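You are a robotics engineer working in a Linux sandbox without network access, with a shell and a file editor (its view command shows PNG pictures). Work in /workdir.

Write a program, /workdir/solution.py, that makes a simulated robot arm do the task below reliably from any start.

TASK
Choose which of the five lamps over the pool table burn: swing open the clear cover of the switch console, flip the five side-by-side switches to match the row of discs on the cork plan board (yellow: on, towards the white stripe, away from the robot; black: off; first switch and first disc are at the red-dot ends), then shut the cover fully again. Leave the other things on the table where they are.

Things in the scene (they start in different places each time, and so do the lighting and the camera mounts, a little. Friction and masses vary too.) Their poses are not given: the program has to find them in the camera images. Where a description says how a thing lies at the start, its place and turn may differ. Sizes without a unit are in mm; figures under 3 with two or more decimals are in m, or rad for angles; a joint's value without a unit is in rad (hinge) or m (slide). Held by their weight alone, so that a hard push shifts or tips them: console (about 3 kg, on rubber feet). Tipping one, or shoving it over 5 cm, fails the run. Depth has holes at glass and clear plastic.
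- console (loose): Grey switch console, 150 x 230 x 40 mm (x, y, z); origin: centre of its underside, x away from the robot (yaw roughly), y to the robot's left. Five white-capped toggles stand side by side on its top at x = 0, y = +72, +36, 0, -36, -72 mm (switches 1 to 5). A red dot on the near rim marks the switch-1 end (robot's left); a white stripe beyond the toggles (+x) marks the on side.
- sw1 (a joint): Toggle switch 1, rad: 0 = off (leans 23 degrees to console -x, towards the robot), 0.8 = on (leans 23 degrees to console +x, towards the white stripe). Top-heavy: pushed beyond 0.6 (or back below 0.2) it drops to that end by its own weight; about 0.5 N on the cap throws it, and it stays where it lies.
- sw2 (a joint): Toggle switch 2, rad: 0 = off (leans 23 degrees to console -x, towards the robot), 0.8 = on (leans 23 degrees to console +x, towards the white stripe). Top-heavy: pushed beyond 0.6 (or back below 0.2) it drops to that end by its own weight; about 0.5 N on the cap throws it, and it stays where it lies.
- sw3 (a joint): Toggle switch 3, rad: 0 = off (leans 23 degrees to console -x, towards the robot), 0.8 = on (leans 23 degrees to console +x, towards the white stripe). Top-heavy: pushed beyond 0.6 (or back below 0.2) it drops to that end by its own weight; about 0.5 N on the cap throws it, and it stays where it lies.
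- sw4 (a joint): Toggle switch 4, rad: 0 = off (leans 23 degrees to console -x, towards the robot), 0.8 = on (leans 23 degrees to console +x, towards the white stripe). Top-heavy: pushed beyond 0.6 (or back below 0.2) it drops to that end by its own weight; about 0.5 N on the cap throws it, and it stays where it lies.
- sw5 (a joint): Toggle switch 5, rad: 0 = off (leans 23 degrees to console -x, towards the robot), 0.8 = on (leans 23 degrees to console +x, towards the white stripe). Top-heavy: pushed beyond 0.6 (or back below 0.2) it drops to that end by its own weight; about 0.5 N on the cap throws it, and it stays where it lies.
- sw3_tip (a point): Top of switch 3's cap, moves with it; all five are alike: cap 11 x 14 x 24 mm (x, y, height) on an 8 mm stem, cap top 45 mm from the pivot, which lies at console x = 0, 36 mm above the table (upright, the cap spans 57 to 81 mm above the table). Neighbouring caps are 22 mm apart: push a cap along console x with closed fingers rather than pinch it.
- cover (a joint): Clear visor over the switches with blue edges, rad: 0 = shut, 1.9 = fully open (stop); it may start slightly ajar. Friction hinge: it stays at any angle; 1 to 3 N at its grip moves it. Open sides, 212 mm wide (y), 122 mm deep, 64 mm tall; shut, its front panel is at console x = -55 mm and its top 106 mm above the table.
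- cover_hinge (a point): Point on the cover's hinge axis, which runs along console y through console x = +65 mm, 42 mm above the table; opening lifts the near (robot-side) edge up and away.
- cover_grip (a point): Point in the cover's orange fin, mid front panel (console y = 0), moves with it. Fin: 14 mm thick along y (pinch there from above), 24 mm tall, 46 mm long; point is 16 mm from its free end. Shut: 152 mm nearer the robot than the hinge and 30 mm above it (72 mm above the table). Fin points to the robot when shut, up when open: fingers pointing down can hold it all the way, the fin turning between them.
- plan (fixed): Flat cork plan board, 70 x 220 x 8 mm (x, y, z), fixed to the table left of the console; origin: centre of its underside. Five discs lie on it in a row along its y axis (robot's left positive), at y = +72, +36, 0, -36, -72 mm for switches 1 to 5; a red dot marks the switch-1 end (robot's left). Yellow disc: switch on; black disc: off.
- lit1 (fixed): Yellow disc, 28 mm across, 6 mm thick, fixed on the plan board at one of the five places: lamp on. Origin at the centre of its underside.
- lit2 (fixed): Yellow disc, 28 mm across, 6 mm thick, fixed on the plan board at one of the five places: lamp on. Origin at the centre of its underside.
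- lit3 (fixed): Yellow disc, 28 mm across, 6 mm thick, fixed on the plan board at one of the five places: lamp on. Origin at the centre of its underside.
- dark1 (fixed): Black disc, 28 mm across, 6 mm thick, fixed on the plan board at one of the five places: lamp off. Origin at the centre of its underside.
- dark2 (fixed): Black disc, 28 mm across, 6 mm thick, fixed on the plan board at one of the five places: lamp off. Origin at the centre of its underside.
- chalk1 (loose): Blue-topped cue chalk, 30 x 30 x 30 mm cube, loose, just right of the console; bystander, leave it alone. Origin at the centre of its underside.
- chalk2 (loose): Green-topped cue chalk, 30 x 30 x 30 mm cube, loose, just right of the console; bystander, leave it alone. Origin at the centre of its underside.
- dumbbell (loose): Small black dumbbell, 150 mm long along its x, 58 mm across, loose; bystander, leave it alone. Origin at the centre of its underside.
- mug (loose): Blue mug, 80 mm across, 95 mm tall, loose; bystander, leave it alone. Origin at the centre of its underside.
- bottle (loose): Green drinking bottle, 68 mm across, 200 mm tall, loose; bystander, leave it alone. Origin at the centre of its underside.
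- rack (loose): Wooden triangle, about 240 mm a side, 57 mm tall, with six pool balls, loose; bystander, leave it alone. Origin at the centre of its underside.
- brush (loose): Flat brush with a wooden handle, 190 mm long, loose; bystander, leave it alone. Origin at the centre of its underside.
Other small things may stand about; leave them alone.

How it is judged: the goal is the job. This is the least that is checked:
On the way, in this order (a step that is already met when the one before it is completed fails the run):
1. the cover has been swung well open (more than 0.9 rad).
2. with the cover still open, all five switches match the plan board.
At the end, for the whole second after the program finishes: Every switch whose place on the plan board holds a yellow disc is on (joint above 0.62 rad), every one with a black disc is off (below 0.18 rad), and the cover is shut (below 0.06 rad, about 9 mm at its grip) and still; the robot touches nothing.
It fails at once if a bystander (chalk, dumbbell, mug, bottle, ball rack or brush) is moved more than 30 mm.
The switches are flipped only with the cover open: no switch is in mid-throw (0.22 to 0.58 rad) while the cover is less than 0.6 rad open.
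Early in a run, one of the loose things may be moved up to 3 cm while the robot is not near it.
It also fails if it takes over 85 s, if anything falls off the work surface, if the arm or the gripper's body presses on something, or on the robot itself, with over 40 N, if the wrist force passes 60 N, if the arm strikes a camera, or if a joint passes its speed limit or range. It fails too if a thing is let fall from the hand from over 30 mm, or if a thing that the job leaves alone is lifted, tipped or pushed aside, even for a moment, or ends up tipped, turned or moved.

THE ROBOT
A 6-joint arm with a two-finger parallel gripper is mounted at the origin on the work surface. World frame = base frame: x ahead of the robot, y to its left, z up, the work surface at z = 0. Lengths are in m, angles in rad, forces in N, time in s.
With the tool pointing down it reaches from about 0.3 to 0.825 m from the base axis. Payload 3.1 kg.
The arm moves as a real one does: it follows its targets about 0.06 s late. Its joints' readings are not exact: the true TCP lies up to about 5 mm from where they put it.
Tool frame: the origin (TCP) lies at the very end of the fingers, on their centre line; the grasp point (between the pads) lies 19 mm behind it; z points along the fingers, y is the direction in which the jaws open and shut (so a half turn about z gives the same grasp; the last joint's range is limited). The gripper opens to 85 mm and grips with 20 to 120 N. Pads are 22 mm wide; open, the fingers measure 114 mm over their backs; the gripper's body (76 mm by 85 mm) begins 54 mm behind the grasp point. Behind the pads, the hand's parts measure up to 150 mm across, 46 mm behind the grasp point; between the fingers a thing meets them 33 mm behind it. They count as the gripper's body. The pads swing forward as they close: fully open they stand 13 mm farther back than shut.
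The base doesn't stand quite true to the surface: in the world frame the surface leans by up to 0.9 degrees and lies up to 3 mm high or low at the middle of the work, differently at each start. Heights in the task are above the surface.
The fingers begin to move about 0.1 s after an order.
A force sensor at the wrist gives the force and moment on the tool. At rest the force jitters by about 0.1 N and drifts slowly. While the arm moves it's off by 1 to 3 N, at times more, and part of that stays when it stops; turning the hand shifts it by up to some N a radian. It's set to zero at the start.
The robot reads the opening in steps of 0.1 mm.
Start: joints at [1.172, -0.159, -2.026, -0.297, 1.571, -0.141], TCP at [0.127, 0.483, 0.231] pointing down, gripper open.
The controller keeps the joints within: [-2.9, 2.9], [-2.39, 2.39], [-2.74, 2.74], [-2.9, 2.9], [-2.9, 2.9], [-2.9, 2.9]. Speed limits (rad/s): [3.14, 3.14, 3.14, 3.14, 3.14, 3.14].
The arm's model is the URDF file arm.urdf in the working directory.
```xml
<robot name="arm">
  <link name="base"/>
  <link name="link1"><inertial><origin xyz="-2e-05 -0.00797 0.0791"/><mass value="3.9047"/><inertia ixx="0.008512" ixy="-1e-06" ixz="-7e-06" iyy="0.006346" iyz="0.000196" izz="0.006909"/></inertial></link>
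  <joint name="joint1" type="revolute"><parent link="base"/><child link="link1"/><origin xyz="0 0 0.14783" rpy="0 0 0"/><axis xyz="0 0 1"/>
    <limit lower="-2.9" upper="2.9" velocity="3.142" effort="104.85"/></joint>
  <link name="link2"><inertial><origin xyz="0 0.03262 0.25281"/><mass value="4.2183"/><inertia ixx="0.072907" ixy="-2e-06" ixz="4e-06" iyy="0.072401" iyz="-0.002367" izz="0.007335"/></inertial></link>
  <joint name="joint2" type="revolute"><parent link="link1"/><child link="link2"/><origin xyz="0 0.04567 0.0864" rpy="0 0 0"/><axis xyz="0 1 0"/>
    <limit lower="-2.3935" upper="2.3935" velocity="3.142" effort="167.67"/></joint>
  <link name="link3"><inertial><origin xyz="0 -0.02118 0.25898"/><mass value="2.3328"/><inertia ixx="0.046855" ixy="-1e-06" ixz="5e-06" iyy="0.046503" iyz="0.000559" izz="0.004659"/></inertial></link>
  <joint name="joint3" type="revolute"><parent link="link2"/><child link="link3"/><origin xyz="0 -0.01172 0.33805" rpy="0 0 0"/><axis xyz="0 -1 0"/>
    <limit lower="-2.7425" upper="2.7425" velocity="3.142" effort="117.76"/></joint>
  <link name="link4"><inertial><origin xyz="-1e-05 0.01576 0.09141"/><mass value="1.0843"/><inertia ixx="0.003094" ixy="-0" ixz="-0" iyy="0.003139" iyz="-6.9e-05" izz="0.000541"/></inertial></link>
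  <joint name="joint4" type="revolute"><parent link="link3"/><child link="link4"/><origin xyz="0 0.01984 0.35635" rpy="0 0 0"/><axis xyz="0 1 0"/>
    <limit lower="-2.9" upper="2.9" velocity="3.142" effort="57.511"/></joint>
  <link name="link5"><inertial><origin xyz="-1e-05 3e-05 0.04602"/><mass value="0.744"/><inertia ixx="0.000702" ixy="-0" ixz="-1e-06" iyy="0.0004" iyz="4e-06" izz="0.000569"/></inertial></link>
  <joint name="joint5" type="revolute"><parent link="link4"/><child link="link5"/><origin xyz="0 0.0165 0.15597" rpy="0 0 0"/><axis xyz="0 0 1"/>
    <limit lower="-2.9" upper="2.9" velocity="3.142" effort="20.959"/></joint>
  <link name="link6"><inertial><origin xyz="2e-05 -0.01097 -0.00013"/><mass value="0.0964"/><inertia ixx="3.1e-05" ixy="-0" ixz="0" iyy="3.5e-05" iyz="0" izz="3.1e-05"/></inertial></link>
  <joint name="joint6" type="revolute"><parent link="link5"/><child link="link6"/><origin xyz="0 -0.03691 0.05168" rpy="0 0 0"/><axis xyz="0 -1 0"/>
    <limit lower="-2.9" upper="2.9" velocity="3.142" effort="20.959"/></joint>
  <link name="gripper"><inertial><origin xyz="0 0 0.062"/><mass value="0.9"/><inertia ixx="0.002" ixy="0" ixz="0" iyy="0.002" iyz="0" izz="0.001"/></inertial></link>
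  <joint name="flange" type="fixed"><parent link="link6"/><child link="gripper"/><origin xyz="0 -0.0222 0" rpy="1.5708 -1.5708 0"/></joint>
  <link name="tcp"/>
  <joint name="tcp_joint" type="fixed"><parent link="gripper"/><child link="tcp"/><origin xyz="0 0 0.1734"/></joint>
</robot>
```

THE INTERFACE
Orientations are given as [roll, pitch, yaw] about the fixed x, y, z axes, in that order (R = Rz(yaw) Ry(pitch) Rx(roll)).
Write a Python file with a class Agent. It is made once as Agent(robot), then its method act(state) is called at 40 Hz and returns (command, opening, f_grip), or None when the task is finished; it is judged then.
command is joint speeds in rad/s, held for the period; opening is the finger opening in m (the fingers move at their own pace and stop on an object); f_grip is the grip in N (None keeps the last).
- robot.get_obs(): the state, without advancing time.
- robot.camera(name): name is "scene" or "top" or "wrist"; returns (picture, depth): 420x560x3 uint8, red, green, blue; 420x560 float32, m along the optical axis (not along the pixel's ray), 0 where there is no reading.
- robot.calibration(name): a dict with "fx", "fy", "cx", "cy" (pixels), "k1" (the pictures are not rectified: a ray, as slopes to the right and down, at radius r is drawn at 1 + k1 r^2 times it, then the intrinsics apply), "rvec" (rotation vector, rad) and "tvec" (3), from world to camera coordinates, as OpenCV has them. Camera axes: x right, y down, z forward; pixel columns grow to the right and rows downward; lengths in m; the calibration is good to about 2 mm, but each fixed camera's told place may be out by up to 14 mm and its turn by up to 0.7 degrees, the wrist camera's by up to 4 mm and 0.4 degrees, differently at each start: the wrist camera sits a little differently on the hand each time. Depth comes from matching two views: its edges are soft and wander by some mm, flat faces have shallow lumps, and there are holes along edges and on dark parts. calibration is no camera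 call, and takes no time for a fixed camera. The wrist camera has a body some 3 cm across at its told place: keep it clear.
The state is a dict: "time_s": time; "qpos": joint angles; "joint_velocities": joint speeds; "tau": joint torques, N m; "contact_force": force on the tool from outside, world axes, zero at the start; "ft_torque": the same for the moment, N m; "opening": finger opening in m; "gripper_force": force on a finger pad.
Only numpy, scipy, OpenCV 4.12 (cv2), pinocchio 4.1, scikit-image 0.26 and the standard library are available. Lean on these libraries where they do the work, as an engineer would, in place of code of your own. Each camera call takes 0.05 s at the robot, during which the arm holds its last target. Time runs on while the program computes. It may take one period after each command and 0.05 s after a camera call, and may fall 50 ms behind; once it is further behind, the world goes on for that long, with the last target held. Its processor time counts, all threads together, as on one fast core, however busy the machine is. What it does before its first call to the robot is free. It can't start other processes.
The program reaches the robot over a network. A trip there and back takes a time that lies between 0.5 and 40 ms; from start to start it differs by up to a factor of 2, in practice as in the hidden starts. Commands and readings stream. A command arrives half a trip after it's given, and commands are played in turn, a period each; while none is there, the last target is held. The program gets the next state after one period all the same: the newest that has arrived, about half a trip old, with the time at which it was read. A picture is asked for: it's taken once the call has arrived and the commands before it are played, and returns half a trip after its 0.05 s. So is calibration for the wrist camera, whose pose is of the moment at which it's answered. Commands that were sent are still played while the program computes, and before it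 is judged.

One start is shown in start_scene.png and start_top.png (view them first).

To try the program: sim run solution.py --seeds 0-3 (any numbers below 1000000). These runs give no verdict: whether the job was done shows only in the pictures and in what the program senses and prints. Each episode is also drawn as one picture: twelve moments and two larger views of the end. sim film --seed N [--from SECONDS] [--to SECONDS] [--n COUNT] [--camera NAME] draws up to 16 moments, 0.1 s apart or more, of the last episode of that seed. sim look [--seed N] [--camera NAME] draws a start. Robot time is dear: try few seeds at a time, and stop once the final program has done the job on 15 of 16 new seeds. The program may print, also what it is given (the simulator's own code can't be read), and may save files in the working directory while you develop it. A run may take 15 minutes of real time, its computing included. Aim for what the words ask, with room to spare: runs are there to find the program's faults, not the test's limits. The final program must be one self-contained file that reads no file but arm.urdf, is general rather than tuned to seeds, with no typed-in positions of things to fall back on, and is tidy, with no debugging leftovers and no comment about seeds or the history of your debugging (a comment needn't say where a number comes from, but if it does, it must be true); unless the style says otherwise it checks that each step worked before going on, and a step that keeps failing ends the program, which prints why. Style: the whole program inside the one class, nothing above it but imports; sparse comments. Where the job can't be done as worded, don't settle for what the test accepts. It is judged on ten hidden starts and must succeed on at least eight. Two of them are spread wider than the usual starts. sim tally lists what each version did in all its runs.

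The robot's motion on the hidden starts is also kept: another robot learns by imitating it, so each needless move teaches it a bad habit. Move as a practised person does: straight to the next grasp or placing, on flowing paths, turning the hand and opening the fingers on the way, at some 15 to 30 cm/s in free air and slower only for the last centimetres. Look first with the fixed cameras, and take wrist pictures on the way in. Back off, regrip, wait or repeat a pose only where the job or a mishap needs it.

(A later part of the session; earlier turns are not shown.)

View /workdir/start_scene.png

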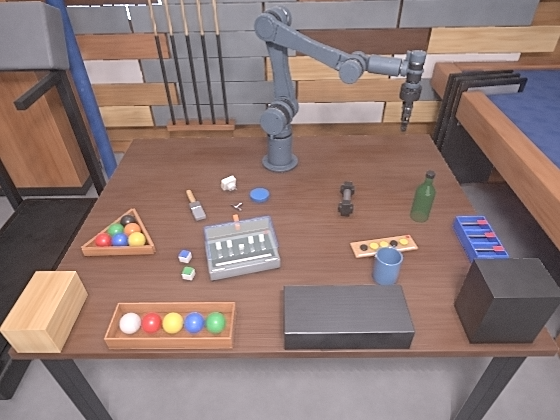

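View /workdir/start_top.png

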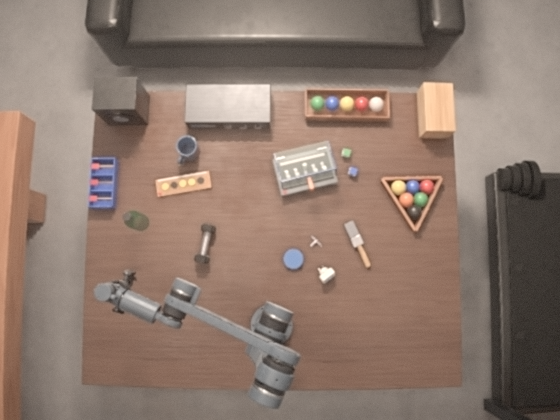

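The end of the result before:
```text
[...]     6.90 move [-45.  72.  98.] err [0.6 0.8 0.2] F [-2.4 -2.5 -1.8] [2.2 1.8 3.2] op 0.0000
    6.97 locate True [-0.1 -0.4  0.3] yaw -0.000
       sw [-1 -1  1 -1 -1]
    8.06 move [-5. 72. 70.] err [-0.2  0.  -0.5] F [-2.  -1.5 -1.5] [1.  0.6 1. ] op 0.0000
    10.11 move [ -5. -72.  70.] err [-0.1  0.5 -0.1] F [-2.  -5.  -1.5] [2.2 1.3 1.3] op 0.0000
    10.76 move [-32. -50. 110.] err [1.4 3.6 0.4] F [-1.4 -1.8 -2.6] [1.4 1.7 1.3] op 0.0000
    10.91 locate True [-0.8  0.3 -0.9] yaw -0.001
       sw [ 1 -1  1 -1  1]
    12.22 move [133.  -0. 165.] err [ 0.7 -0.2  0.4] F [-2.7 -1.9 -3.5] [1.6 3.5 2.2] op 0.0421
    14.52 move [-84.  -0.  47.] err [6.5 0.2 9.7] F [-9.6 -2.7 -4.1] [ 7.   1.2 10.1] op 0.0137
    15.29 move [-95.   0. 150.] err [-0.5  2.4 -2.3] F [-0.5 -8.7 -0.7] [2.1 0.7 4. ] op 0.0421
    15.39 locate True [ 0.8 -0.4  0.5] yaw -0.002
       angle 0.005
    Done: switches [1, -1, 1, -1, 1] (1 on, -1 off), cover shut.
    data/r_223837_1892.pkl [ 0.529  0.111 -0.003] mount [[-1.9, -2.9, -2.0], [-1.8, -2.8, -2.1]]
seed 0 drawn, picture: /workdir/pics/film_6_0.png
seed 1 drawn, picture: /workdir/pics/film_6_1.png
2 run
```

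```bash
cd /workdir; cat > dev/tr.py <<'E'
import pickle,sys,numpy as np
np.set_printoptions(precision=1,suppress=True,linewidth=200,formatter={'float':lambda v:'%6.1f'%v})
D=pickle.load(open(sys.argv[1],'rb'));t0,t1,st=float(sys.argv[2]),float(sys.argv[3]),int(sys.argv[4])
for l in [l for l in D['L'] if t0<=l['t']<=t1][::st]:
    g=l['p']-.019*np.array([np.sin(.2),0,-np.cos(.2)])-[.065,0,.042];r=np.hypot(g[0],g[2]);e=g/r
    print('%.2f'%l['t'],l['nm'],l['p']*1000,l['ref']*1000,'F',l['f'],'r %.1f Fr %5.1f Ft %5.1f'%(r*1000,l['f']@e,l['f']@[e[2],0,-e[0]]),'op %.1f %.0f'%(l['op']*1000,l['g']))
E
python3 dev/tr.py data/r_223843_2684.pkl 3.9 6.5 2; echo; python3 dev/tr.py data/r_223843_2684.pkl 8.5 11.6 2; echo;  python3 dev/tr.py data/r_223843_2684.pkl 17.5 20.3 2; sim film --seed 0 --from 8.5 --to 11.5 --n 16 --camera wrist
```

View /workdir/pics/film_6_0.png

```text
3.90 2 [ -79.0    4.6   77.8] [ -79.5    0.0   72.2] F [   2.2   -1.8   -0.6] r 157.5 Fr  -2.3 Ft   0.2 op 42.1 0
3.95 2 [ -78.7    3.9   74.6] [ -79.2    0.0   70.6] F [   1.9   -0.8   -0.1] r 156.1 Fr  -1.8 Ft   0.5 op 42.1 0
4.00 2 [ -78.8    2.6   71.9] [ -79.0    0.0   70.0] F [   1.2   -1.2   -0.1] r 155.4 Fr  -1.1 Ft   0.3 op 42.1 0
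4.05 2 [ -79.2    1.2   70.2] [ -79.0    0.0   69.9] F [   1.9   -1.5   -0.0] r 155.2 Fr  -1.8 Ft   0.5 op 42.1 0
4.10 2 [ -79.4    0.1   69.5] [ -79.0    0.0   69.9] F [   2.0   -1.8    0.1] r 155.2 Fr  -1.9 Ft   0.7 op 42.1 0
4.15 2 [ -79.5   -0.7   69.4] [ -79.0    0.0   69.9] F [   2.0   -1.7    0.3] r 155.2 Fr  -1.8 Ft   0.9 op 42.1 0
4.20 2 [ -79.7   -1.3   69.1] [ -79.0    0.0   69.9] F [   2.1   -1.6    0.6] r 155.3 Fr  -1.8 Ft   1.2 op 39.6 0
4.25 2 [ -79.8   -1.9   68.9] [ -79.0    0.0   69.9] F [   2.1   -1.7    0.5] r 155.4 Fr  -1.8 Ft   1.1 op 32.4 0
4.30 2 [ -79.9   -2.3   68.7] [ -79.0    0.0   69.9] F [   2.1   -1.5    0.3] r 155.5 Fr  -1.9 Ft   0.9 op 25.0 0
4.35 2 [ -80.1   -2.1   68.6] [ -79.0    0.0   69.9] F [   2.9    4.2   -0.5] r 155.6 Fr  -3.0 Ft   0.4 op 17.5 3
4.40 3 [ -80.1   -0.7   68.8] [ -79.0   -0.0   69.9] F [   2.9   11.6   -0.5] r 155.7 Fr  -3.0 Ft   0.4 op 13.7 25
4.45 3 [ -80.2   -1.0   68.6] [ -78.7   -0.0   70.7] F [   4.0    7.3   -2.2] r 155.7 Fr  -4.5 Ft  -0.9 op 13.7 24
4.50 3 [ -80.2   -1.0   68.6] [ -77.7   -0.0   73.6] F [   3.8    7.1   -1.2] r 155.7 Fr  -4.1 Ft  -0.0 op 13.7 24
4.55 3 [ -80.5   -1.3   68.9] [ -75.5   -0.0   79.1] F [  12.9    7.1   -5.3] r 156.0 Fr -13.9 Ft  -1.3 op 13.7 23
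4.60 3 [ -80.8   -1.9   70.7] [ -72.3   -0.0   86.6] F [  11.1    3.6   -7.5] r 156.9 Fr -12.9 Ft  -3.8 op 13.7 23
4.65 3 [ -79.6   -2.0   75.2] [ -68.4   -0.0   94.6] F [   6.6    3.3   -7.4] r 157.1 Fr  -8.7 Ft  -4.9 op 13.7 23
4.70 3 [ -76.8   -2.0   81.9] [ -64.0   -0.0  102.5] F [  -2.9    0.9   -2.6] r 156.9 Fr   1.8 Ft  -3.5 op 13.7 23
4.75 3 [ -73.3   -2.0   89.1] [ -59.2   -0.0  110.1] F [  -9.4    0.2    1.0] r 156.5 Fr   9.0 Ft  -3.1 op 13.7 24
4.80 3 [ -69.0   -1.9   96.3] [ -54.0   -0.0  117.4] F [ -14.4    0.1    2.7] r 155.9 Fr  14.0 Ft  -4.3 op 13.7 25
4.85 3 [ -63.9   -1.9  103.6] [ -48.3   -0.0  124.3] F [ -16.4   -0.3    5.5] r 155.1 Fr  16.9 Ft  -3.8 op 13.7 25
4.90 3 [ -58.0   -1.9  111.1] [ -42.2   -0.0  131.0] F [ -16.4   -0.1    8.3] r 154.1 Fr  18.2 Ft  -2.5 op 13.7 25
4.95 3 [ -51.5   -1.9  118.3] [ -35.8    0.0  137.2] F [ -15.4    1.2    8.4] r 153.3 Fr  17.2 Ft  -3.0 op 13.7 26
5.00 3 [ -44.6   -1.8  125.3] [ -29.0    0.0  143.1] F [ -12.7    0.9    8.2] r 152.5 Fr  14.9 Ft  -2.4 op 13.7 26
5.05 3 [ -37.7   -1.8  132.1] [ -21.9    0.0  148.6] F [  -3.1    2.7   -2.0] r 152.2 Fr   0.7 Ft  -3.6 op 13.7 24
5.10 3 [ -30.3   -1.8  138.6] [ -14.5    0.0  153.6] F [  -4.5    3.7   -2.6] r 152.0 Fr   0.9 Ft  -5.0 op 13.7 24
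5.15 3 [ -22.8   -1.7  144.3] [  -6.8    0.0  158.2] F [  -6.2    2.6   -1.1] r 151.7 Fr   2.8 Ft  -5.6 op 13.7 24
5.20 3 [ -14.9   -1.7  149.6] [   1.2    0.0  162.4] F [  -4.0    2.8    0.5] r 151.4 Fr   2.6 Ft  -3.1 op 13.7 25
5.25 3 [  -6.8   -1.7  154.2] [   9.4    0.0  166.1] F [  -4.3    2.5    3.0] r 151.1 Fr   4.7 Ft  -2.2 op 13.7 25
5.30 3 [   1.5   -1.6  158.4] [  17.7    0.0  169.3] F [  -3.8    3.7    2.4] r 150.9 Fr   3.8 Ft  -2.4 op 13.7 25
5.35 3 [  10.0   -1.6  162.1] [  26.3    0.0  172.0] F [  -4.5    4.3    4.3] r 150.6 Fr   5.7 Ft  -2.5 op 13.7 25
5.40 3 [  18.6   -1.5  165.2] [  35.0   -0.0  174.2] F [  -5.6    5.0    2.2] r 150.4 Fr   3.9 Ft  -4.6 op 13.7 25
5.45 3 [  27.4   -1.4  167.8] [  43.8   -0.0  175.9] F [  -4.7    4.4    4.4] r 150.2 Fr   5.5 Ft  -3.3 op 13.7 25
5.50 3 [  36.3   -1.4  169.9] [  52.7   -0.0  177.1] F [  -4.7    3.7    4.5] r 150.0 Fr   5.4 Ft  -3.6 op 13.7 25
5.55 3 [  45.3   -1.3  171.4] [  61.7   -0.0  177.8] F [  -4.0    5.5    5.9] r 149.9 Fr   6.4 Ft  -3.0 op 13.7 25
5.60 3 [  54.4   -1.3  172.4] [  70.7   -0.0  178.0] F [  -3.6    5.2    5.2] r 149.8 Fr   5.5 Ft  -3.1 op 13.7 26
5.65 3 [  63.5   -1.2  172.9] [  79.6   -0.0  177.6] F [  -3.7    5.0    5.5] r 149.6 Fr   5.5 Ft  -3.5 op 13.7 26
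5.70 3 [  72.5   -1.2  172.9] [  88.6   -0.0  176.7] F [  -2.5    4.9    5.7] r 149.5 Fr   5.6 Ft  -2.7 op 13.7 26
5.75 3 [  81.5   -1.1  172.3] [  97.4   -0.0  175.3] F [  -2.0    4.7    5.6] r 149.5 Fr   5.4 Ft  -2.4 op 13.7 26
5.80 3 [  90.5   -1.0  171.2] [ 106.2   -0.0  173.4] F [  -1.3    5.4    5.4] r 149.4 Fr   5.2 Ft  -2.1 op 13.7 26
5.85 3 [  99.4   -1.0  169.6] [ 114.8   -0.0  171.0] F [  -1.4    5.2    4.9] r 149.4 Fr   4.5 Ft  -2.4 op 13.7 26
5.90 3 [ 108.1   -0.9  167.5] [ 122.6   -0.0  168.4] F [  -0.9    4.1    6.5] r 149.4 Fr   6.0 Ft  -2.6 op 13.7 27
5.95 3 [ 116.3   -0.9  164.9] [ 128.4   -0.0  166.2] F [   0.9    6.4    6.7] r 149.3 Fr   6.6 Ft  -1.3 op 13.7 27
6.00 3 [ 123.0   -0.9  162.5] [ 131.5   -0.0  165.0] F [   1.2    7.4    7.0] r 149.3 Fr   6.9 Ft  -1.4 op 13.7 27
6.05 3 [ 127.1   -0.8  160.7] [ 132.4   -0.0  164.6] F [   0.8    6.5    6.7] r 149.2 Fr   6.5 Ft  -1.9 op 13.7 27
6.10 3 [ 129.0   -0.8  160.0] [ 132.5    0.0  164.6] F [   0.4    6.9    6.1] r 149.2 Fr   5.7 Ft  -2.1 op 13.7 27
6.15 3 [ 129.4   -0.8  159.8] [ 132.5    0.0  164.6] F [  -0.3    6.0    5.8] r 149.3 Fr   5.2 Ft  -2.6 op 13.7 27
6.20 3 [ 129.4   -0.8  159.8] [ 132.5    0.0  164.6] F [  -0.5    6.0    5.6] r 149.2 Fr   4.9 Ft  -2.7 op 13.7 27
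6.25 3 [ 129.3   -1.4  159.5] [ 132.5    0.0  164.6] F [   1.3   -1.2    1.1] r 149.0 Fr   1.5 Ft   0.8 op 16.1 0
6.30 4 [ 129.4   -3.8  158.8] [ 132.3   -0.0  164.7] F [   1.3   -2.5   -0.5] r 148.3 Fr   0.2 Ft   1.4 op 23.2 0
6.35 4 [ 130.1   -5.7  159.3] [ 131.1   -0.0  165.6] F [   1.6   -1.9    0.7] r 149.1 Fr   1.3 Ft   1.2 op 30.7 0
6.40 4 [ 130.6   -7.0  160.1] [ 128.1   -0.0  167.8] F [   2.6   -1.2    0.7] r 150.0 Fr   1.8 Ft   2.1 op 38.2 0
6.45 4 [ 129.5   -8.3  160.9] [ 123.2   -0.0  171.3] F [   2.2   -1.2   -3.0] r 150.3 Fr  -1.8 Ft   3.3 op 41.9 0
6.50 4 [ 127.7   -9.5  167.1] [ 117.1   -0.0  175.4] F [   1.3   -3.0   -0.6] r 155.3 Fr   0.1 Ft   1.4 op 42.1 0

8.51 5 [  -7.5   70.9   70.4] [  -5.8   72.0   70.0] F [   1.7   -0.6    0.2] r 89.6 Fr  -1.8 Ft   1.1 op 0.0 0
8.56 5 [  -5.8   70.9   70.3] [  -5.3   72.0   70.0] F [   2.3   -1.7    0.3] r 88.1 Fr  -3.1 Ft   1.5 op 0.0 0
8.61 5 [  -5.1   71.1   70.2] [  -5.3   72.0   70.0] F [   2.1   -1.9   -0.1] r 87.5 Fr  -3.4 Ft   1.1 op 0.0 0
8.66 6 [  -5.1   71.4   70.0] [  -5.5   72.0   70.0] F [   1.8   -1.8    0.0] r 87.4 Fr  -3.0 Ft   1.0 op 0.0 0
8.71 6 [  -5.2   71.4   70.0] [  -7.0   72.0   70.0] F [   1.8   -1.8    0.4] r 87.4 Fr  -2.8 Ft   1.4 op 0.0 0
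8.76 6 [  -5.2   71.5   70.0] [ -10.8   72.0   70.0] F [   2.0   -1.2    0.4] r 87.4 Fr  -2.5 Ft   1.4 op 0.0 0
8.81 6 [  -7.1   70.8   69.4] [ -16.8   72.0   70.0] F [   3.4   -1.0    0.2] r 88.8 Fr  -3.6 Ft   1.9 op 0.0 0
8.86 6 [ -12.6   69.2   68.1] [ -24.0   72.0   70.0] F [   1.6   -1.8   -1.6] r 92.9 Fr  -3.5 Ft  -0.6 op 0.0 0
8.91 6 [ -19.1   67.7   68.0] [ -31.4   71.9   70.0] F [   2.2   -2.5    0.4] r 98.5 Fr  -3.5 Ft   1.4 op 0.0 0
8.96 6 [ -26.0   66.6   68.3] [ -37.9   70.8   70.0] F [   1.8   -3.1    0.2] r 104.9 Fr  -3.5 Ft   1.0 op 0.0 0
9.01 6 [ -33.0   66.6   68.6] [ -42.4   67.8   70.0] F [   1.8   -1.5    1.3] r 111.4 Fr  -2.0 Ft   1.9 op 0.0 0
9.06 6 [ -39.4   67.4   68.9] [ -44.5   62.4   70.0] F [   0.6   -2.6    0.7] r 117.3 Fr  -1.8 Ft   0.9 op 0.0 0
9.11 6 [ -44.4   68.3   69.1] [ -45.0   55.4   70.0] F [  -1.1    4.2    0.1] r 122.1 Fr   3.4 Ft  -0.3 op 0.0 0
9.16 6 [ -45.4   61.1   69.7] [ -44.9   48.2   70.0] F [   2.5   -1.9    0.8] r 123.2 Fr  -3.0 Ft   1.6 op 0.0 0
9.21 6 [ -45.3   53.1   70.0] [ -44.3   42.0   70.0] F [   1.1   -3.3   -0.7] r 123.3 Fr  -2.7 Ft  -0.2 op 0.0 0
9.26 6 [ -44.9   46.2   70.1] [ -42.6   38.0   70.0] F [   1.8   -2.0    0.6] r 122.9 Fr  -2.2 Ft   1.2 op 0.0 0
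9.31 6 [ -43.6   40.5   70.2] [ -39.9   36.3   70.0] F [   1.5   -2.6   -0.3] r 121.7 Fr  -2.4 Ft   0.3 op 0.0 0
9.36 6 [ -42.0   35.5   70.4] [ -36.6   36.0   70.0] F [   1.3   -1.5    0.8] r 120.3 Fr  -1.3 Ft   1.2 op 0.0 0
9.41 6 [ -39.1   31.2   70.4] [ -33.1   36.0   70.0] F [   1.8   -7.4    1.3] r 117.7 Fr  -3.1 Ft   1.9 op 0.0 0
9.46 6 [ -35.5   34.4   71.6] [ -29.6   36.0   70.0] F [   1.7   -1.9    1.1] r 114.9 Fr  -1.7 Ft   1.7 op 0.0 0
9.51 6 [ -31.4   36.5   72.5] [ -26.1   36.0   70.0] F [  -1.8   -1.0    4.2] r 111.6 Fr   3.1 Ft   2.9 op 0.0 2
9.56 7 [ -26.6   36.8   74.2] [ -26.0   36.0   70.2] F [  -3.2   -6.1   14.4] r 108.0 Fr   7.5 Ft  11.2 op 0.0 6
9.61 7 [ -23.3   36.4   75.4] [ -25.4   36.0   71.6] F [  -0.9   -1.7   15.4] r 105.8 Fr   7.7 Ft  13.0 op -0.0 6
9.66 7 [ -22.8   36.4   75.4] [ -24.1   36.0   75.1] F [  -3.0   -2.6   17.7] r 105.3 Fr  10.5 Ft  13.9 op -0.0 7
9.71 7 [ -23.1   36.6   75.5] [ -21.9   36.0   80.7] F [  -2.8   -4.0   13.8] r 105.6 Fr   7.9 Ft  10.7 op 0.0 6
9.76 7 [ -23.8   36.3   76.1] [ -19.1   35.9   87.2] F [   1.4   -1.9    1.8] r 106.5 Fr  -1.0 Ft   2.3 op 0.0 1
9.81 7 [ -23.4   36.3   79.0] [ -15.6   35.1   92.9] F [   0.7   -1.8   -1.6] r 107.7 Fr  -2.0 Ft  -1.0 op 0.0 0
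9.86 7 [ -20.0   36.7   85.5] [ -11.0   33.3   96.6] F [   0.8   -2.3    0.5] r 108.4 Fr  -1.2 Ft   0.9 op 0.0 0
9.91 7 [ -15.4   37.7   91.6] [  -5.2   30.3   98.2] F [   1.0   -1.0    0.5] r 108.3 Fr  -0.8 Ft   1.0 op 0.0 0
9.96 7 [ -10.4   38.2   95.3] [   1.1   26.6   98.8] F [   0.3   -1.7   -1.3] r 106.9 Fr  -1.7 Ft  -0.8 op 0.0 0
10.01 7 [  -3.2   33.1   98.6] [   7.6   22.9   99.1] F [   0.9   -0.9   -0.2] r 104.1 Fr  -1.1 Ft   0.5 op 0.0 0
10.06 7 [   3.7   28.8   99.8] [  14.1   19.1   99.4] F [   1.7    0.1    0.7] r 100.4 Fr  -0.5 Ft   1.7 op 0.0 0
10.11 7 [  10.1   24.2   99.9] [  20.5   15.4   99.7] F [   2.4   -2.0   -0.1] r 96.4 Fr  -2.1 Ft   1.8 op 0.0 0
10.16 7 [  16.6   19.9  100.1] [  27.0   11.6  100.0] F [   0.8   -0.5   -0.9] r 92.7 Fr  -1.3 Ft   0.1 op 0.0 0
10.21 7 [  23.2   15.7  100.3] [  33.5    7.9  100.3] F [   0.4   -1.1    0.1] r 89.4 Fr  -0.4 Ft   0.4 op 0.0 0
10.26 7 [  29.8   11.6  100.5] [  39.4    4.4  100.0] F [   0.4   -1.5   -0.6] r 86.5 Fr  -0.9 Ft   0.0 op 0.0 0
10.31 7 [  36.2    7.7  100.7] [  43.8    1.8   97.8] F [   2.2   -2.5    0.7] r 83.9 Fr  -0.4 Ft   2.3 op 0.0 0
10.36 7 [  41.8    4.2   99.7] [  46.2    0.5   93.2] F [   2.9   -2.5    1.7] r 81.0 Fr   0.5 Ft   3.3 op 0.0 0
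10.41 7 [  44.7    1.1   95.3] [  46.9    0.0   86.5] F [   1.4   -1.4    1.6] r 75.8 Fr   1.0 Ft   1.8 op 0.0 0
10.46 7 [  46.1   -1.6   88.9] [  47.0   -0.0   79.1] F [   2.1   -1.4   -0.2] r 69.3 Fr  -0.8 Ft   1.9 op 0.0 0
10.51 7 [  47.4   -3.6   82.2] [  46.8   -0.0   72.2] F [   2.4   -2.5    0.5] r 62.6 Fr  -0.2 Ft   2.4 op 0.0 0
10.56 7 [  48.9   -5.0   76.2] [  46.0   -0.0   66.9] F [   3.0   -2.1    0.3] r 56.5 Fr  -0.6 Ft   2.9 op 0.0 0
10.61 7 [  48.9   -4.6   70.7] [  44.1   -0.0   64.4] F [   2.9   -2.0   -0.0] r 51.4 Fr  -1.0 Ft   2.7 op 0.0 0
10.66 7 [  47.0   -4.0   66.4] [  41.3    0.0   64.4] F [   3.3   -1.8   -0.2] r 48.2 Fr  -1.5 Ft   2.9 op 0.0 0
10.71 7 [  44.2   -4.1   64.6] [  38.1   -0.0   65.5] F [   2.3   -2.6    1.8] r 48.0 Fr   0.6 Ft   2.9 op 0.0 0
10.76 7 [  39.9   -3.2   62.7] [  34.9   -0.0   66.7] F [   1.2   -2.8    0.5] r 48.8 Fr  -0.1 Ft   1.2 op 0.0 0
10.81 7 [  35.6   -2.0   62.8] [  31.6   -0.0   68.0] F [   1.6   -2.7   -0.4] r 51.5 Fr  -1.2 Ft   1.0 op 0.0 0
10.86 7 [  32.5   -1.2   65.1] [  28.4   -0.0   69.2] F [   1.8   -2.5    0.0] r 55.2 Fr  -1.1 Ft   1.4 op 0.0 0
10.91 7 [  29.4   -0.1   67.4] [  25.0   -0.0   70.3] F [   3.2   -1.9    0.2] r 59.1 Fr  -2.0 Ft   2.5 op 0.0 0
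10.96 7 [  26.1    0.8   69.3] [  21.7   -0.0   71.1] F [   3.0   -1.3    0.0] r 62.7 Fr  -2.0 Ft   2.2 op 0.0 0
11.01 7 [  22.7    1.4   70.6] [  18.2   -0.0   71.6] F [   2.1   -1.8    0.2] r 66.0 Fr  -1.4 Ft   1.7 op 0.0 0
11.06 7 [  19.3    1.7   71.6] [  14.7   -0.0   72.0] F [   2.4   -1.1    0.6] r 69.1 Fr  -1.3 Ft   2.1 op 0.0 0
11.11 7 [  15.8    1.9   72.2] [  11.4   -0.0   72.4] F [   2.2   -2.2   -0.1] r 72.1 Fr  -1.8 Ft   1.4 op 0.0 0
11.16 7 [  12.3    1.9   72.6] [   8.5   -0.0   72.7] F [   0.9   -1.1   -0.2] r 74.9 Fr  -0.9 Ft   0.4 op 0.0 0
11.21 7 [   9.2    1.9   72.8] [   6.7   -0.0   72.9] F [   1.0   -0.9   -0.3] r 77.4 Fr  -1.0 Ft   0.4 op 0.0 0
11.26 7 [   7.0    2.1   73.1] [   5.9   -0.0   73.0] F [   1.2   -2.2    0.6] r 79.3 Fr  -0.7 Ft   1.2 op 0.0 0
11.31 7 [   5.8    2.4   73.3] [   5.8   -0.0   73.0] F [   1.4   -2.0    0.4] r 80.3 Fr  -0.9 Ft   1.2 op 0.0 0
11.36 8 [   5.4    2.9   73.3] [   5.8    0.0   73.0] F [   1.5   -1.7    0.3] r 80.7 Fr  -1.1 Ft   1.2 op 0.0 0
11.41 8 [   5.3    3.3   73.2] [   6.1   -0.0   73.7] F [   2.1   -1.8   -0.1] r 80.7 Fr  -1.8 Ft   1.2 op 0.0 0
11.46 8 [   5.2    3.6   73.4] [   6.9   -0.0   76.1] F [   2.1   -1.5   -0.6] r 80.9 Fr  -2.1 Ft   0.8 op 0.0 0
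11.51 8 [   5.2    3.6   74.6] [   8.6   -0.0   80.7] F [   2.4   -1.2   -0.1] r 81.6 Fr  -2.0 Ft   1.4 op 0.0 0
11.56 8 [   4.7    3.0   76.1] [  10.8   -0.2   86.9] F [   0.7   -1.5   -1.0] r 83.0 Fr  -1.2 Ft  -0.3 op 0.0 0

17.50 12 [ 132.6   -2.0  165.9] [ 132.5   -0.0  164.7] F [   1.9   -1.5   -0.1] r 156.1 Fr   0.7 Ft   1.7 op 42.1 0
17.55 12 [ 133.2   -1.7  165.1] [ 132.5   -0.0  164.6] F [   1.8   -1.4   -0.7] r 155.7 Fr   0.2 Ft   1.9 op 42.1 0
17.60 12 [ 133.5   -0.9  165.2] [ 132.5   -0.0  164.6] F [   1.6   -1.4   -0.6] r 155.9 Fr   0.1 Ft   1.7 op 42.1 0
17.65 12 [ 133.8    0.0  165.6] [ 132.5   -0.0  164.6] F [   1.7   -1.2   -0.1] r 156.4 Fr   0.6 Ft   1.6 op 42.1 0
17.70 12 [ 133.9    0.9  165.9] [ 132.5   -0.0  164.6] F [   1.2   -1.6    0.4] r 156.7 Fr   0.9 Ft   1.0 op 39.6 0
17.75 12 [ 133.9    1.8  165.9] [ 132.5   -0.0  164.6] F [   1.6   -1.5    0.2] r 156.7 Fr   0.8 Ft   1.3 op 32.4 0
17.80 12 [ 133.8    2.6  165.9] [ 132.5   -0.0  164.6] F [   1.9   -1.4    0.7] r 156.6 Fr   1.4 Ft   1.4 op 25.0 0
17.85 12 [ 133.8    1.4  165.8] [ 132.5   -0.0  164.6] F [   2.6   -8.4   -0.0] r 156.6 Fr   1.0 Ft   2.4 op 17.4 0
17.90 13 [ 134.2    0.3  165.8] [ 132.5   -0.0  164.6] F [   0.9    0.8    1.1] r 156.8 Fr   1.4 Ft   0.4 op 13.7 24
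17.95 13 [ 134.2    0.3  165.8] [ 131.7   -0.0  164.9] F [   2.2    1.2    0.3] r 156.8 Fr   1.2 Ft   1.9 op 13.7 24
18.00 13 [ 134.0    0.5  165.9] [ 128.9   -0.0  166.1] F [   2.4   -7.1    0.2] r 156.8 Fr   1.2 Ft   2.1 op 13.7 24
18.05 13 [ 133.7    0.3  166.1] [ 123.3   -0.0  168.1] F [   6.2    0.2    0.1] r 156.8 Fr   2.7 Ft   5.6 op 13.7 24
18.10 13 [ 129.9    0.3  167.6] [ 115.6   -0.0  170.7] F [   7.0    1.1   -1.7] r 156.6 Fr   1.2 Ft   7.1 op 13.7 24
18.15 13 [ 123.3    0.3  170.0] [ 107.0   -0.0  173.2] F [   5.3   -0.9   -3.2] r 156.5 Fr  -1.2 Ft   6.1 op 13.7 24
18.20 13 [ 115.1    0.3  172.7] [  98.2   -0.0  175.1] F [   5.5   -2.5   -4.4] r 156.3 Fr  -2.6 Ft   6.6 op 13.7 24
18.25 13 [ 106.4    0.3  175.0] [  89.4   -0.0  176.6] F [   4.8   -2.2   -4.2] r 156.2 Fr  -2.9 Ft   5.6 op 13.7 23
18.30 13 [  97.4    0.3  176.8] [  80.4   -0.0  177.5] F [   6.7   -0.7   -3.1] r 156.1 Fr  -1.8 Ft   7.2 op 13.7 23
18.35 13 [  88.5    0.3  178.2] [  71.5   -0.0  177.9] F [   6.5   -0.5   -2.4] r 156.0 Fr  -1.5 Ft   6.7 op 13.7 23
18.40 13 [  79.6    0.3  179.0] [  62.5   -0.0  177.8] F [   6.0   -0.1   -3.2] r 156.0 Fr  -2.7 Ft   6.2 op 13.7 23
18.45 13 [  70.6    0.3  179.3] [  53.5   -0.0  177.2] F [   5.5   -0.7   -3.6] r 155.9 Fr  -3.5 Ft   5.5 op 13.7 23
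18.50 13 [  61.7    0.2  179.1] [  44.6   -0.0  176.1] F [   6.0   -1.2   -4.1] r 155.9 Fr  -4.4 Ft   5.8 op 13.7 23
18.55 13 [  52.9    0.2  178.4] [  35.8   -0.0  174.4] F [   5.5   -0.7   -2.5] r 155.9 Fr  -3.1 Ft   5.3 op 13.7 22
18.60 13 [  44.1    0.2  177.3] [  27.1   -0.0  172.2] F [   5.2    0.2   -3.5] r 155.9 Fr  -4.2 Ft   4.5 op 13.7 22
18.65 13 [  35.5    0.2  175.7] [  18.5    0.0  169.6] F [   6.2   -0.1   -4.0] r 155.9 Fr  -5.3 Ft   5.2 op 13.7 22
18.70 13 [  27.0    0.2  173.6] [  10.1    0.0  166.4] F [   7.8   -0.6   -2.7] r 155.9 Fr  -4.7 Ft   6.8 op 13.7 22
18.75 13 [  18.7    0.2  171.0] [   1.9    0.0  162.7] F [   7.3   -0.9   -0.8] r 155.9 Fr  -3.1 Ft   6.6 op 13.7 22
18.80 13 [  10.6    0.2  168.0] [  -6.1    0.0  158.6] F [   6.2    0.9   -0.2] r 155.9 Fr  -2.5 Ft   5.7 op 13.7 22
18.85 13 [   2.7    0.2  164.6] [ -13.8    0.0  154.0] F [   5.5    0.5   -0.5] r 155.9 Fr  -2.8 Ft   4.8 op 13.7 22
18.90 13 [  -4.8    0.2  160.8] [ -21.3    0.0  149.0] F [   6.0   -0.3    1.4] r 155.9 Fr  -1.6 Ft   5.9 op 13.7 22
18.95 13 [ -12.1    0.2  156.5] [ -28.4    0.0  143.6] F [   4.7   -0.2    2.5] r 155.8 Fr  -0.3 Ft   5.3 op 13.7 22
19.00 13 [ -19.0    0.2  151.9] [ -35.2    0.0  137.7] F [   3.3   -2.9    4.8] r 155.6 Fr   2.1 Ft   5.4 op 13.7 22
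19.05 13 [ -25.6    0.2  146.8] [ -41.7    0.0  131.5] F [   1.0   -2.4    7.7] r 155.4 Fr   5.5 Ft   5.5 op 13.7 23
19.10 13 [ -31.9    0.2  141.3] [ -47.8   -0.0  124.9] F [  -1.7   -2.5   10.4] r 155.1 Fr   9.0 Ft   5.5 op 13.7 23
19.15 13 [ -38.0    0.2  135.4] [ -53.5   -0.0  118.0] F [  -3.4   -3.7   11.7] r 154.7 Fr  10.8 Ft   5.6 op 13.7 23
19.20 13 [ -43.9    0.2  129.2] [ -58.8   -0.0  110.7] F [  -0.5   -2.6    8.0] r 154.6 Fr   5.8 Ft   5.5 op 13.7 23
19.25 13 [ -49.0    0.2  122.8] [ -63.6   -0.0  103.2] F [  -6.3   -3.4   11.1] r 154.2 Fr  11.9 Ft   4.4 op 13.7 23
19.30 13 [ -53.9    0.2  115.7] [ -68.0   -0.0   95.4] F [ -11.2   -3.9   14.5] r 153.6 Fr  17.7 Ft   4.9 op 13.7 24
19.35 13 [ -58.8    0.2  107.7] [ -72.0   -0.0   87.3] F [ -11.9   -5.0   12.6] r 152.9 Fr  16.9 Ft   3.9 op 13.7 24
19.40 13 [ -63.3    0.2   99.0] [ -75.4   -0.0   79.0] F [ -12.1   -4.8   10.9] r 152.2 Fr  15.9 Ft   3.5 op 13.7 24
19.45 13 [ -67.3    0.2   90.1] [ -78.3   -0.0   71.2] F [ -12.3   -3.3   10.9] r 151.5 Fr  15.8 Ft   4.3 op 13.7 23
19.50 13 [ -70.7    0.2   81.3] [ -80.3   -0.0   64.8] F [  -8.3   -3.3    8.2] r 151.0 Fr  10.8 Ft   4.3 op 13.7 23
19.55 13 [ -73.4    0.2   73.5] [ -81.5   -0.0   60.6] F [  -5.2   -3.2    4.8] r 150.7 Fr   6.5 Ft   2.8 op 13.7 22
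19.60 13 [ -75.1    0.1   67.9] [ -82.1   -0.0   58.3] F [  -3.8   -1.9    4.0] r 150.6 Fr   4.8 Ft   2.7 op 13.7 22
19.65 13 [ -75.9    0.2   64.6] [ -82.4   -0.0   56.7] F [  -5.5   -2.1    5.5] r 150.5 Fr   6.8 Ft   3.8 op 13.7 22
19.70 13 [ -76.4    0.2   62.7] [ -82.7   -0.0   55.2] F [  -6.9   -3.3    5.7] r 150.4 Fr   8.1 Ft   3.7 op 13.7 22
19.75 13 [ -76.7    0.2   61.2] [ -83.0   -0.0   53.8] F [  -8.1   -3.7    6.4] r 150.3 Fr   9.5 Ft   4.1 op 13.7 22
19.80 13 [ -77.0    0.2   59.7] [ -83.3   -0.0   52.3] F [  -8.1   -3.5    6.0] r 150.2 Fr   9.3 Ft   3.8 op 13.7 22
19.85 13 [ -77.2    0.2   58.3] [ -83.6   -0.0   50.8] F [  -8.4   -4.0    5.7] r 150.1 Fr   9.5 Ft   3.6 op 13.7 22
19.90 13 [ -77.5    0.2   56.8] [ -83.9   -0.0   49.4] F [  -8.2   -4.1    5.9] r 150.0 Fr   9.3 Ft   3.9 op 13.7 22
19.95 13 [ -77.8    0.2   55.3] [ -84.1   -0.0   48.3] F [  -7.4   -3.9    5.9] r 150.0 Fr   8.4 Ft   4.2 op 13.7 22
20.00 13 [ -77.7    0.2   54.8] [ -84.1   -0.0   48.3] F [ -18.3   -5.0   18.6] r 149.8 Fr  21.8 Ft  14.3 op 13.7 24
20.05 13 [ -77.7    0.2   54.8] [ -84.1   -0.0   48.3] F [ -20.8   -5.8   20.9] r 149.8 Fr  24.7 Ft  16.1 op 13.7 25
20.10 13 [ -77.5    0.8   54.4] [ -84.1   -0.0   48.3] F [   4.0   -1.6    0.5] r 149.5 Fr  -3.8 Ft   1.3 op 16.1 0
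20.15 14 [ -78.1    1.7   53.7] [ -84.1   -0.0   48.7] F [   1.4   -2.3   -0.4] r 150.0 Fr  -1.4 Ft  -0.2 op 23.3 0
20.20 14 [ -78.1    2.0   53.9] [ -84.4   -0.0   51.4] F [   2.3   -2.1    2.2] r 150.0 Fr  -1.8 Ft   2.6 op 30.7 0
20.25 14 [ -81.1    1.6   51.8] [ -85.2   -0.0   58.1] F [   1.4   -1.3   -1.5] r 152.6 Fr  -1.7 Ft  -1.3 op 38.2 0
20.30 14 [ -83.8    0.3   53.8] [ -86.3   -0.0   68.8] F [   1.4   -0.6   -2.0] r 155.6 Fr  -1.8 Ft  -1.7 op 41.9 0
picture: /workdir/pics/part_0_0.png
```

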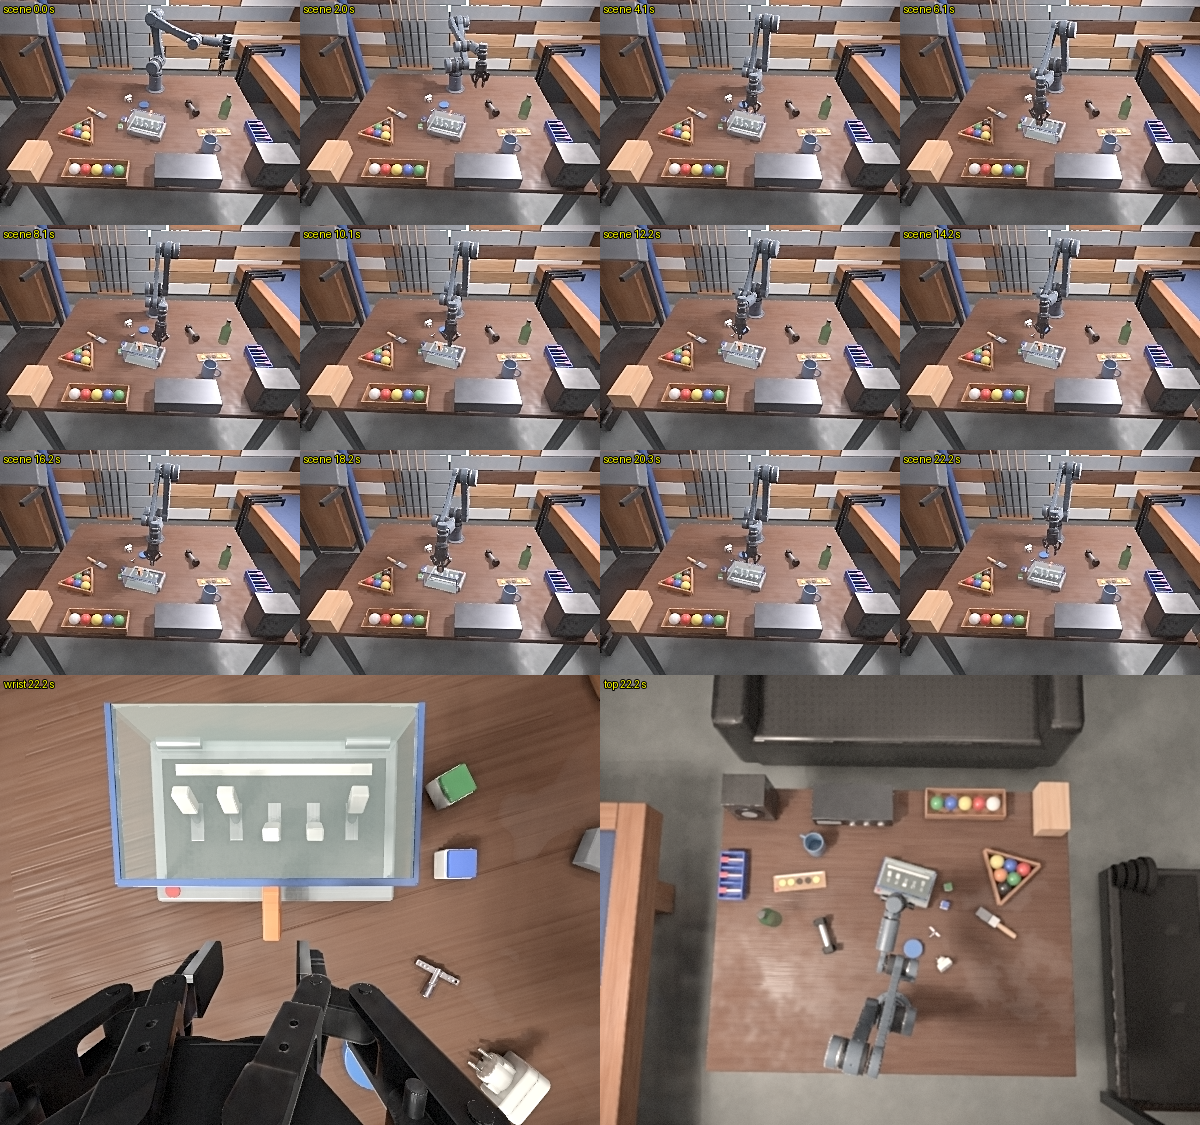

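View /workdir/pics/part_0_0.png

```bash
cd /workdir; sim film --seed 0 --from 6.2 --to 11.2 --n 4 --camera scene; python3 - <<'E'
import pickle,cv2,numpy as np
D=pickle.load(open('data/r_223843_2684.pkl','rb'))
def dv(d):
    h=cv2.applyColorMap(np.clip((d-.05)/.3*255,0,255).astype(np.uint8),cv2.COLORMAP_TURBO);h[d==0]=0;return h
cv2.imwrite('pics/a.png',np.vstack([np.hstack([v['im'][...,::-1],dv(v['dp'])]) for v in D['V'][3:6]]))
E
```

View /workdir/pics/a.png

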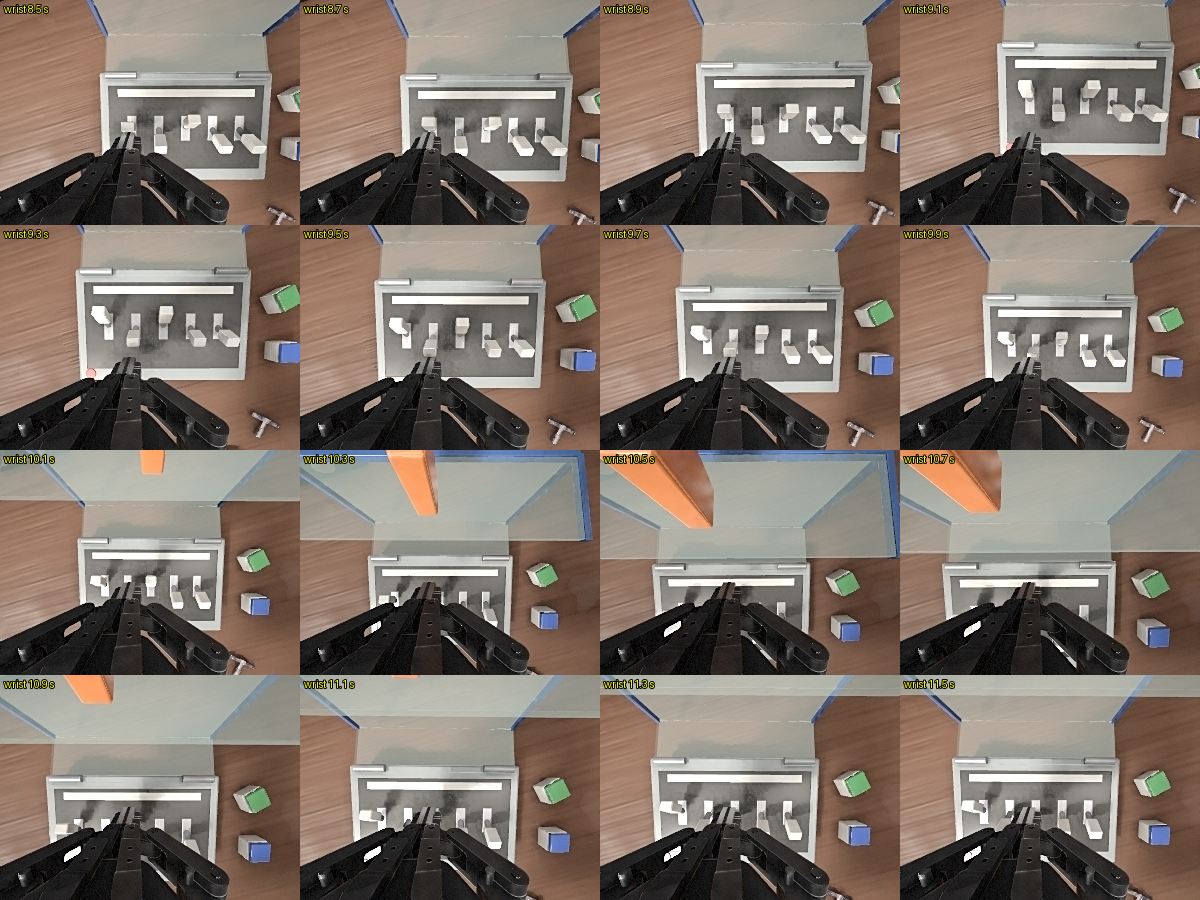

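```text
picture: /workdir/pics/part_1_0.png
```

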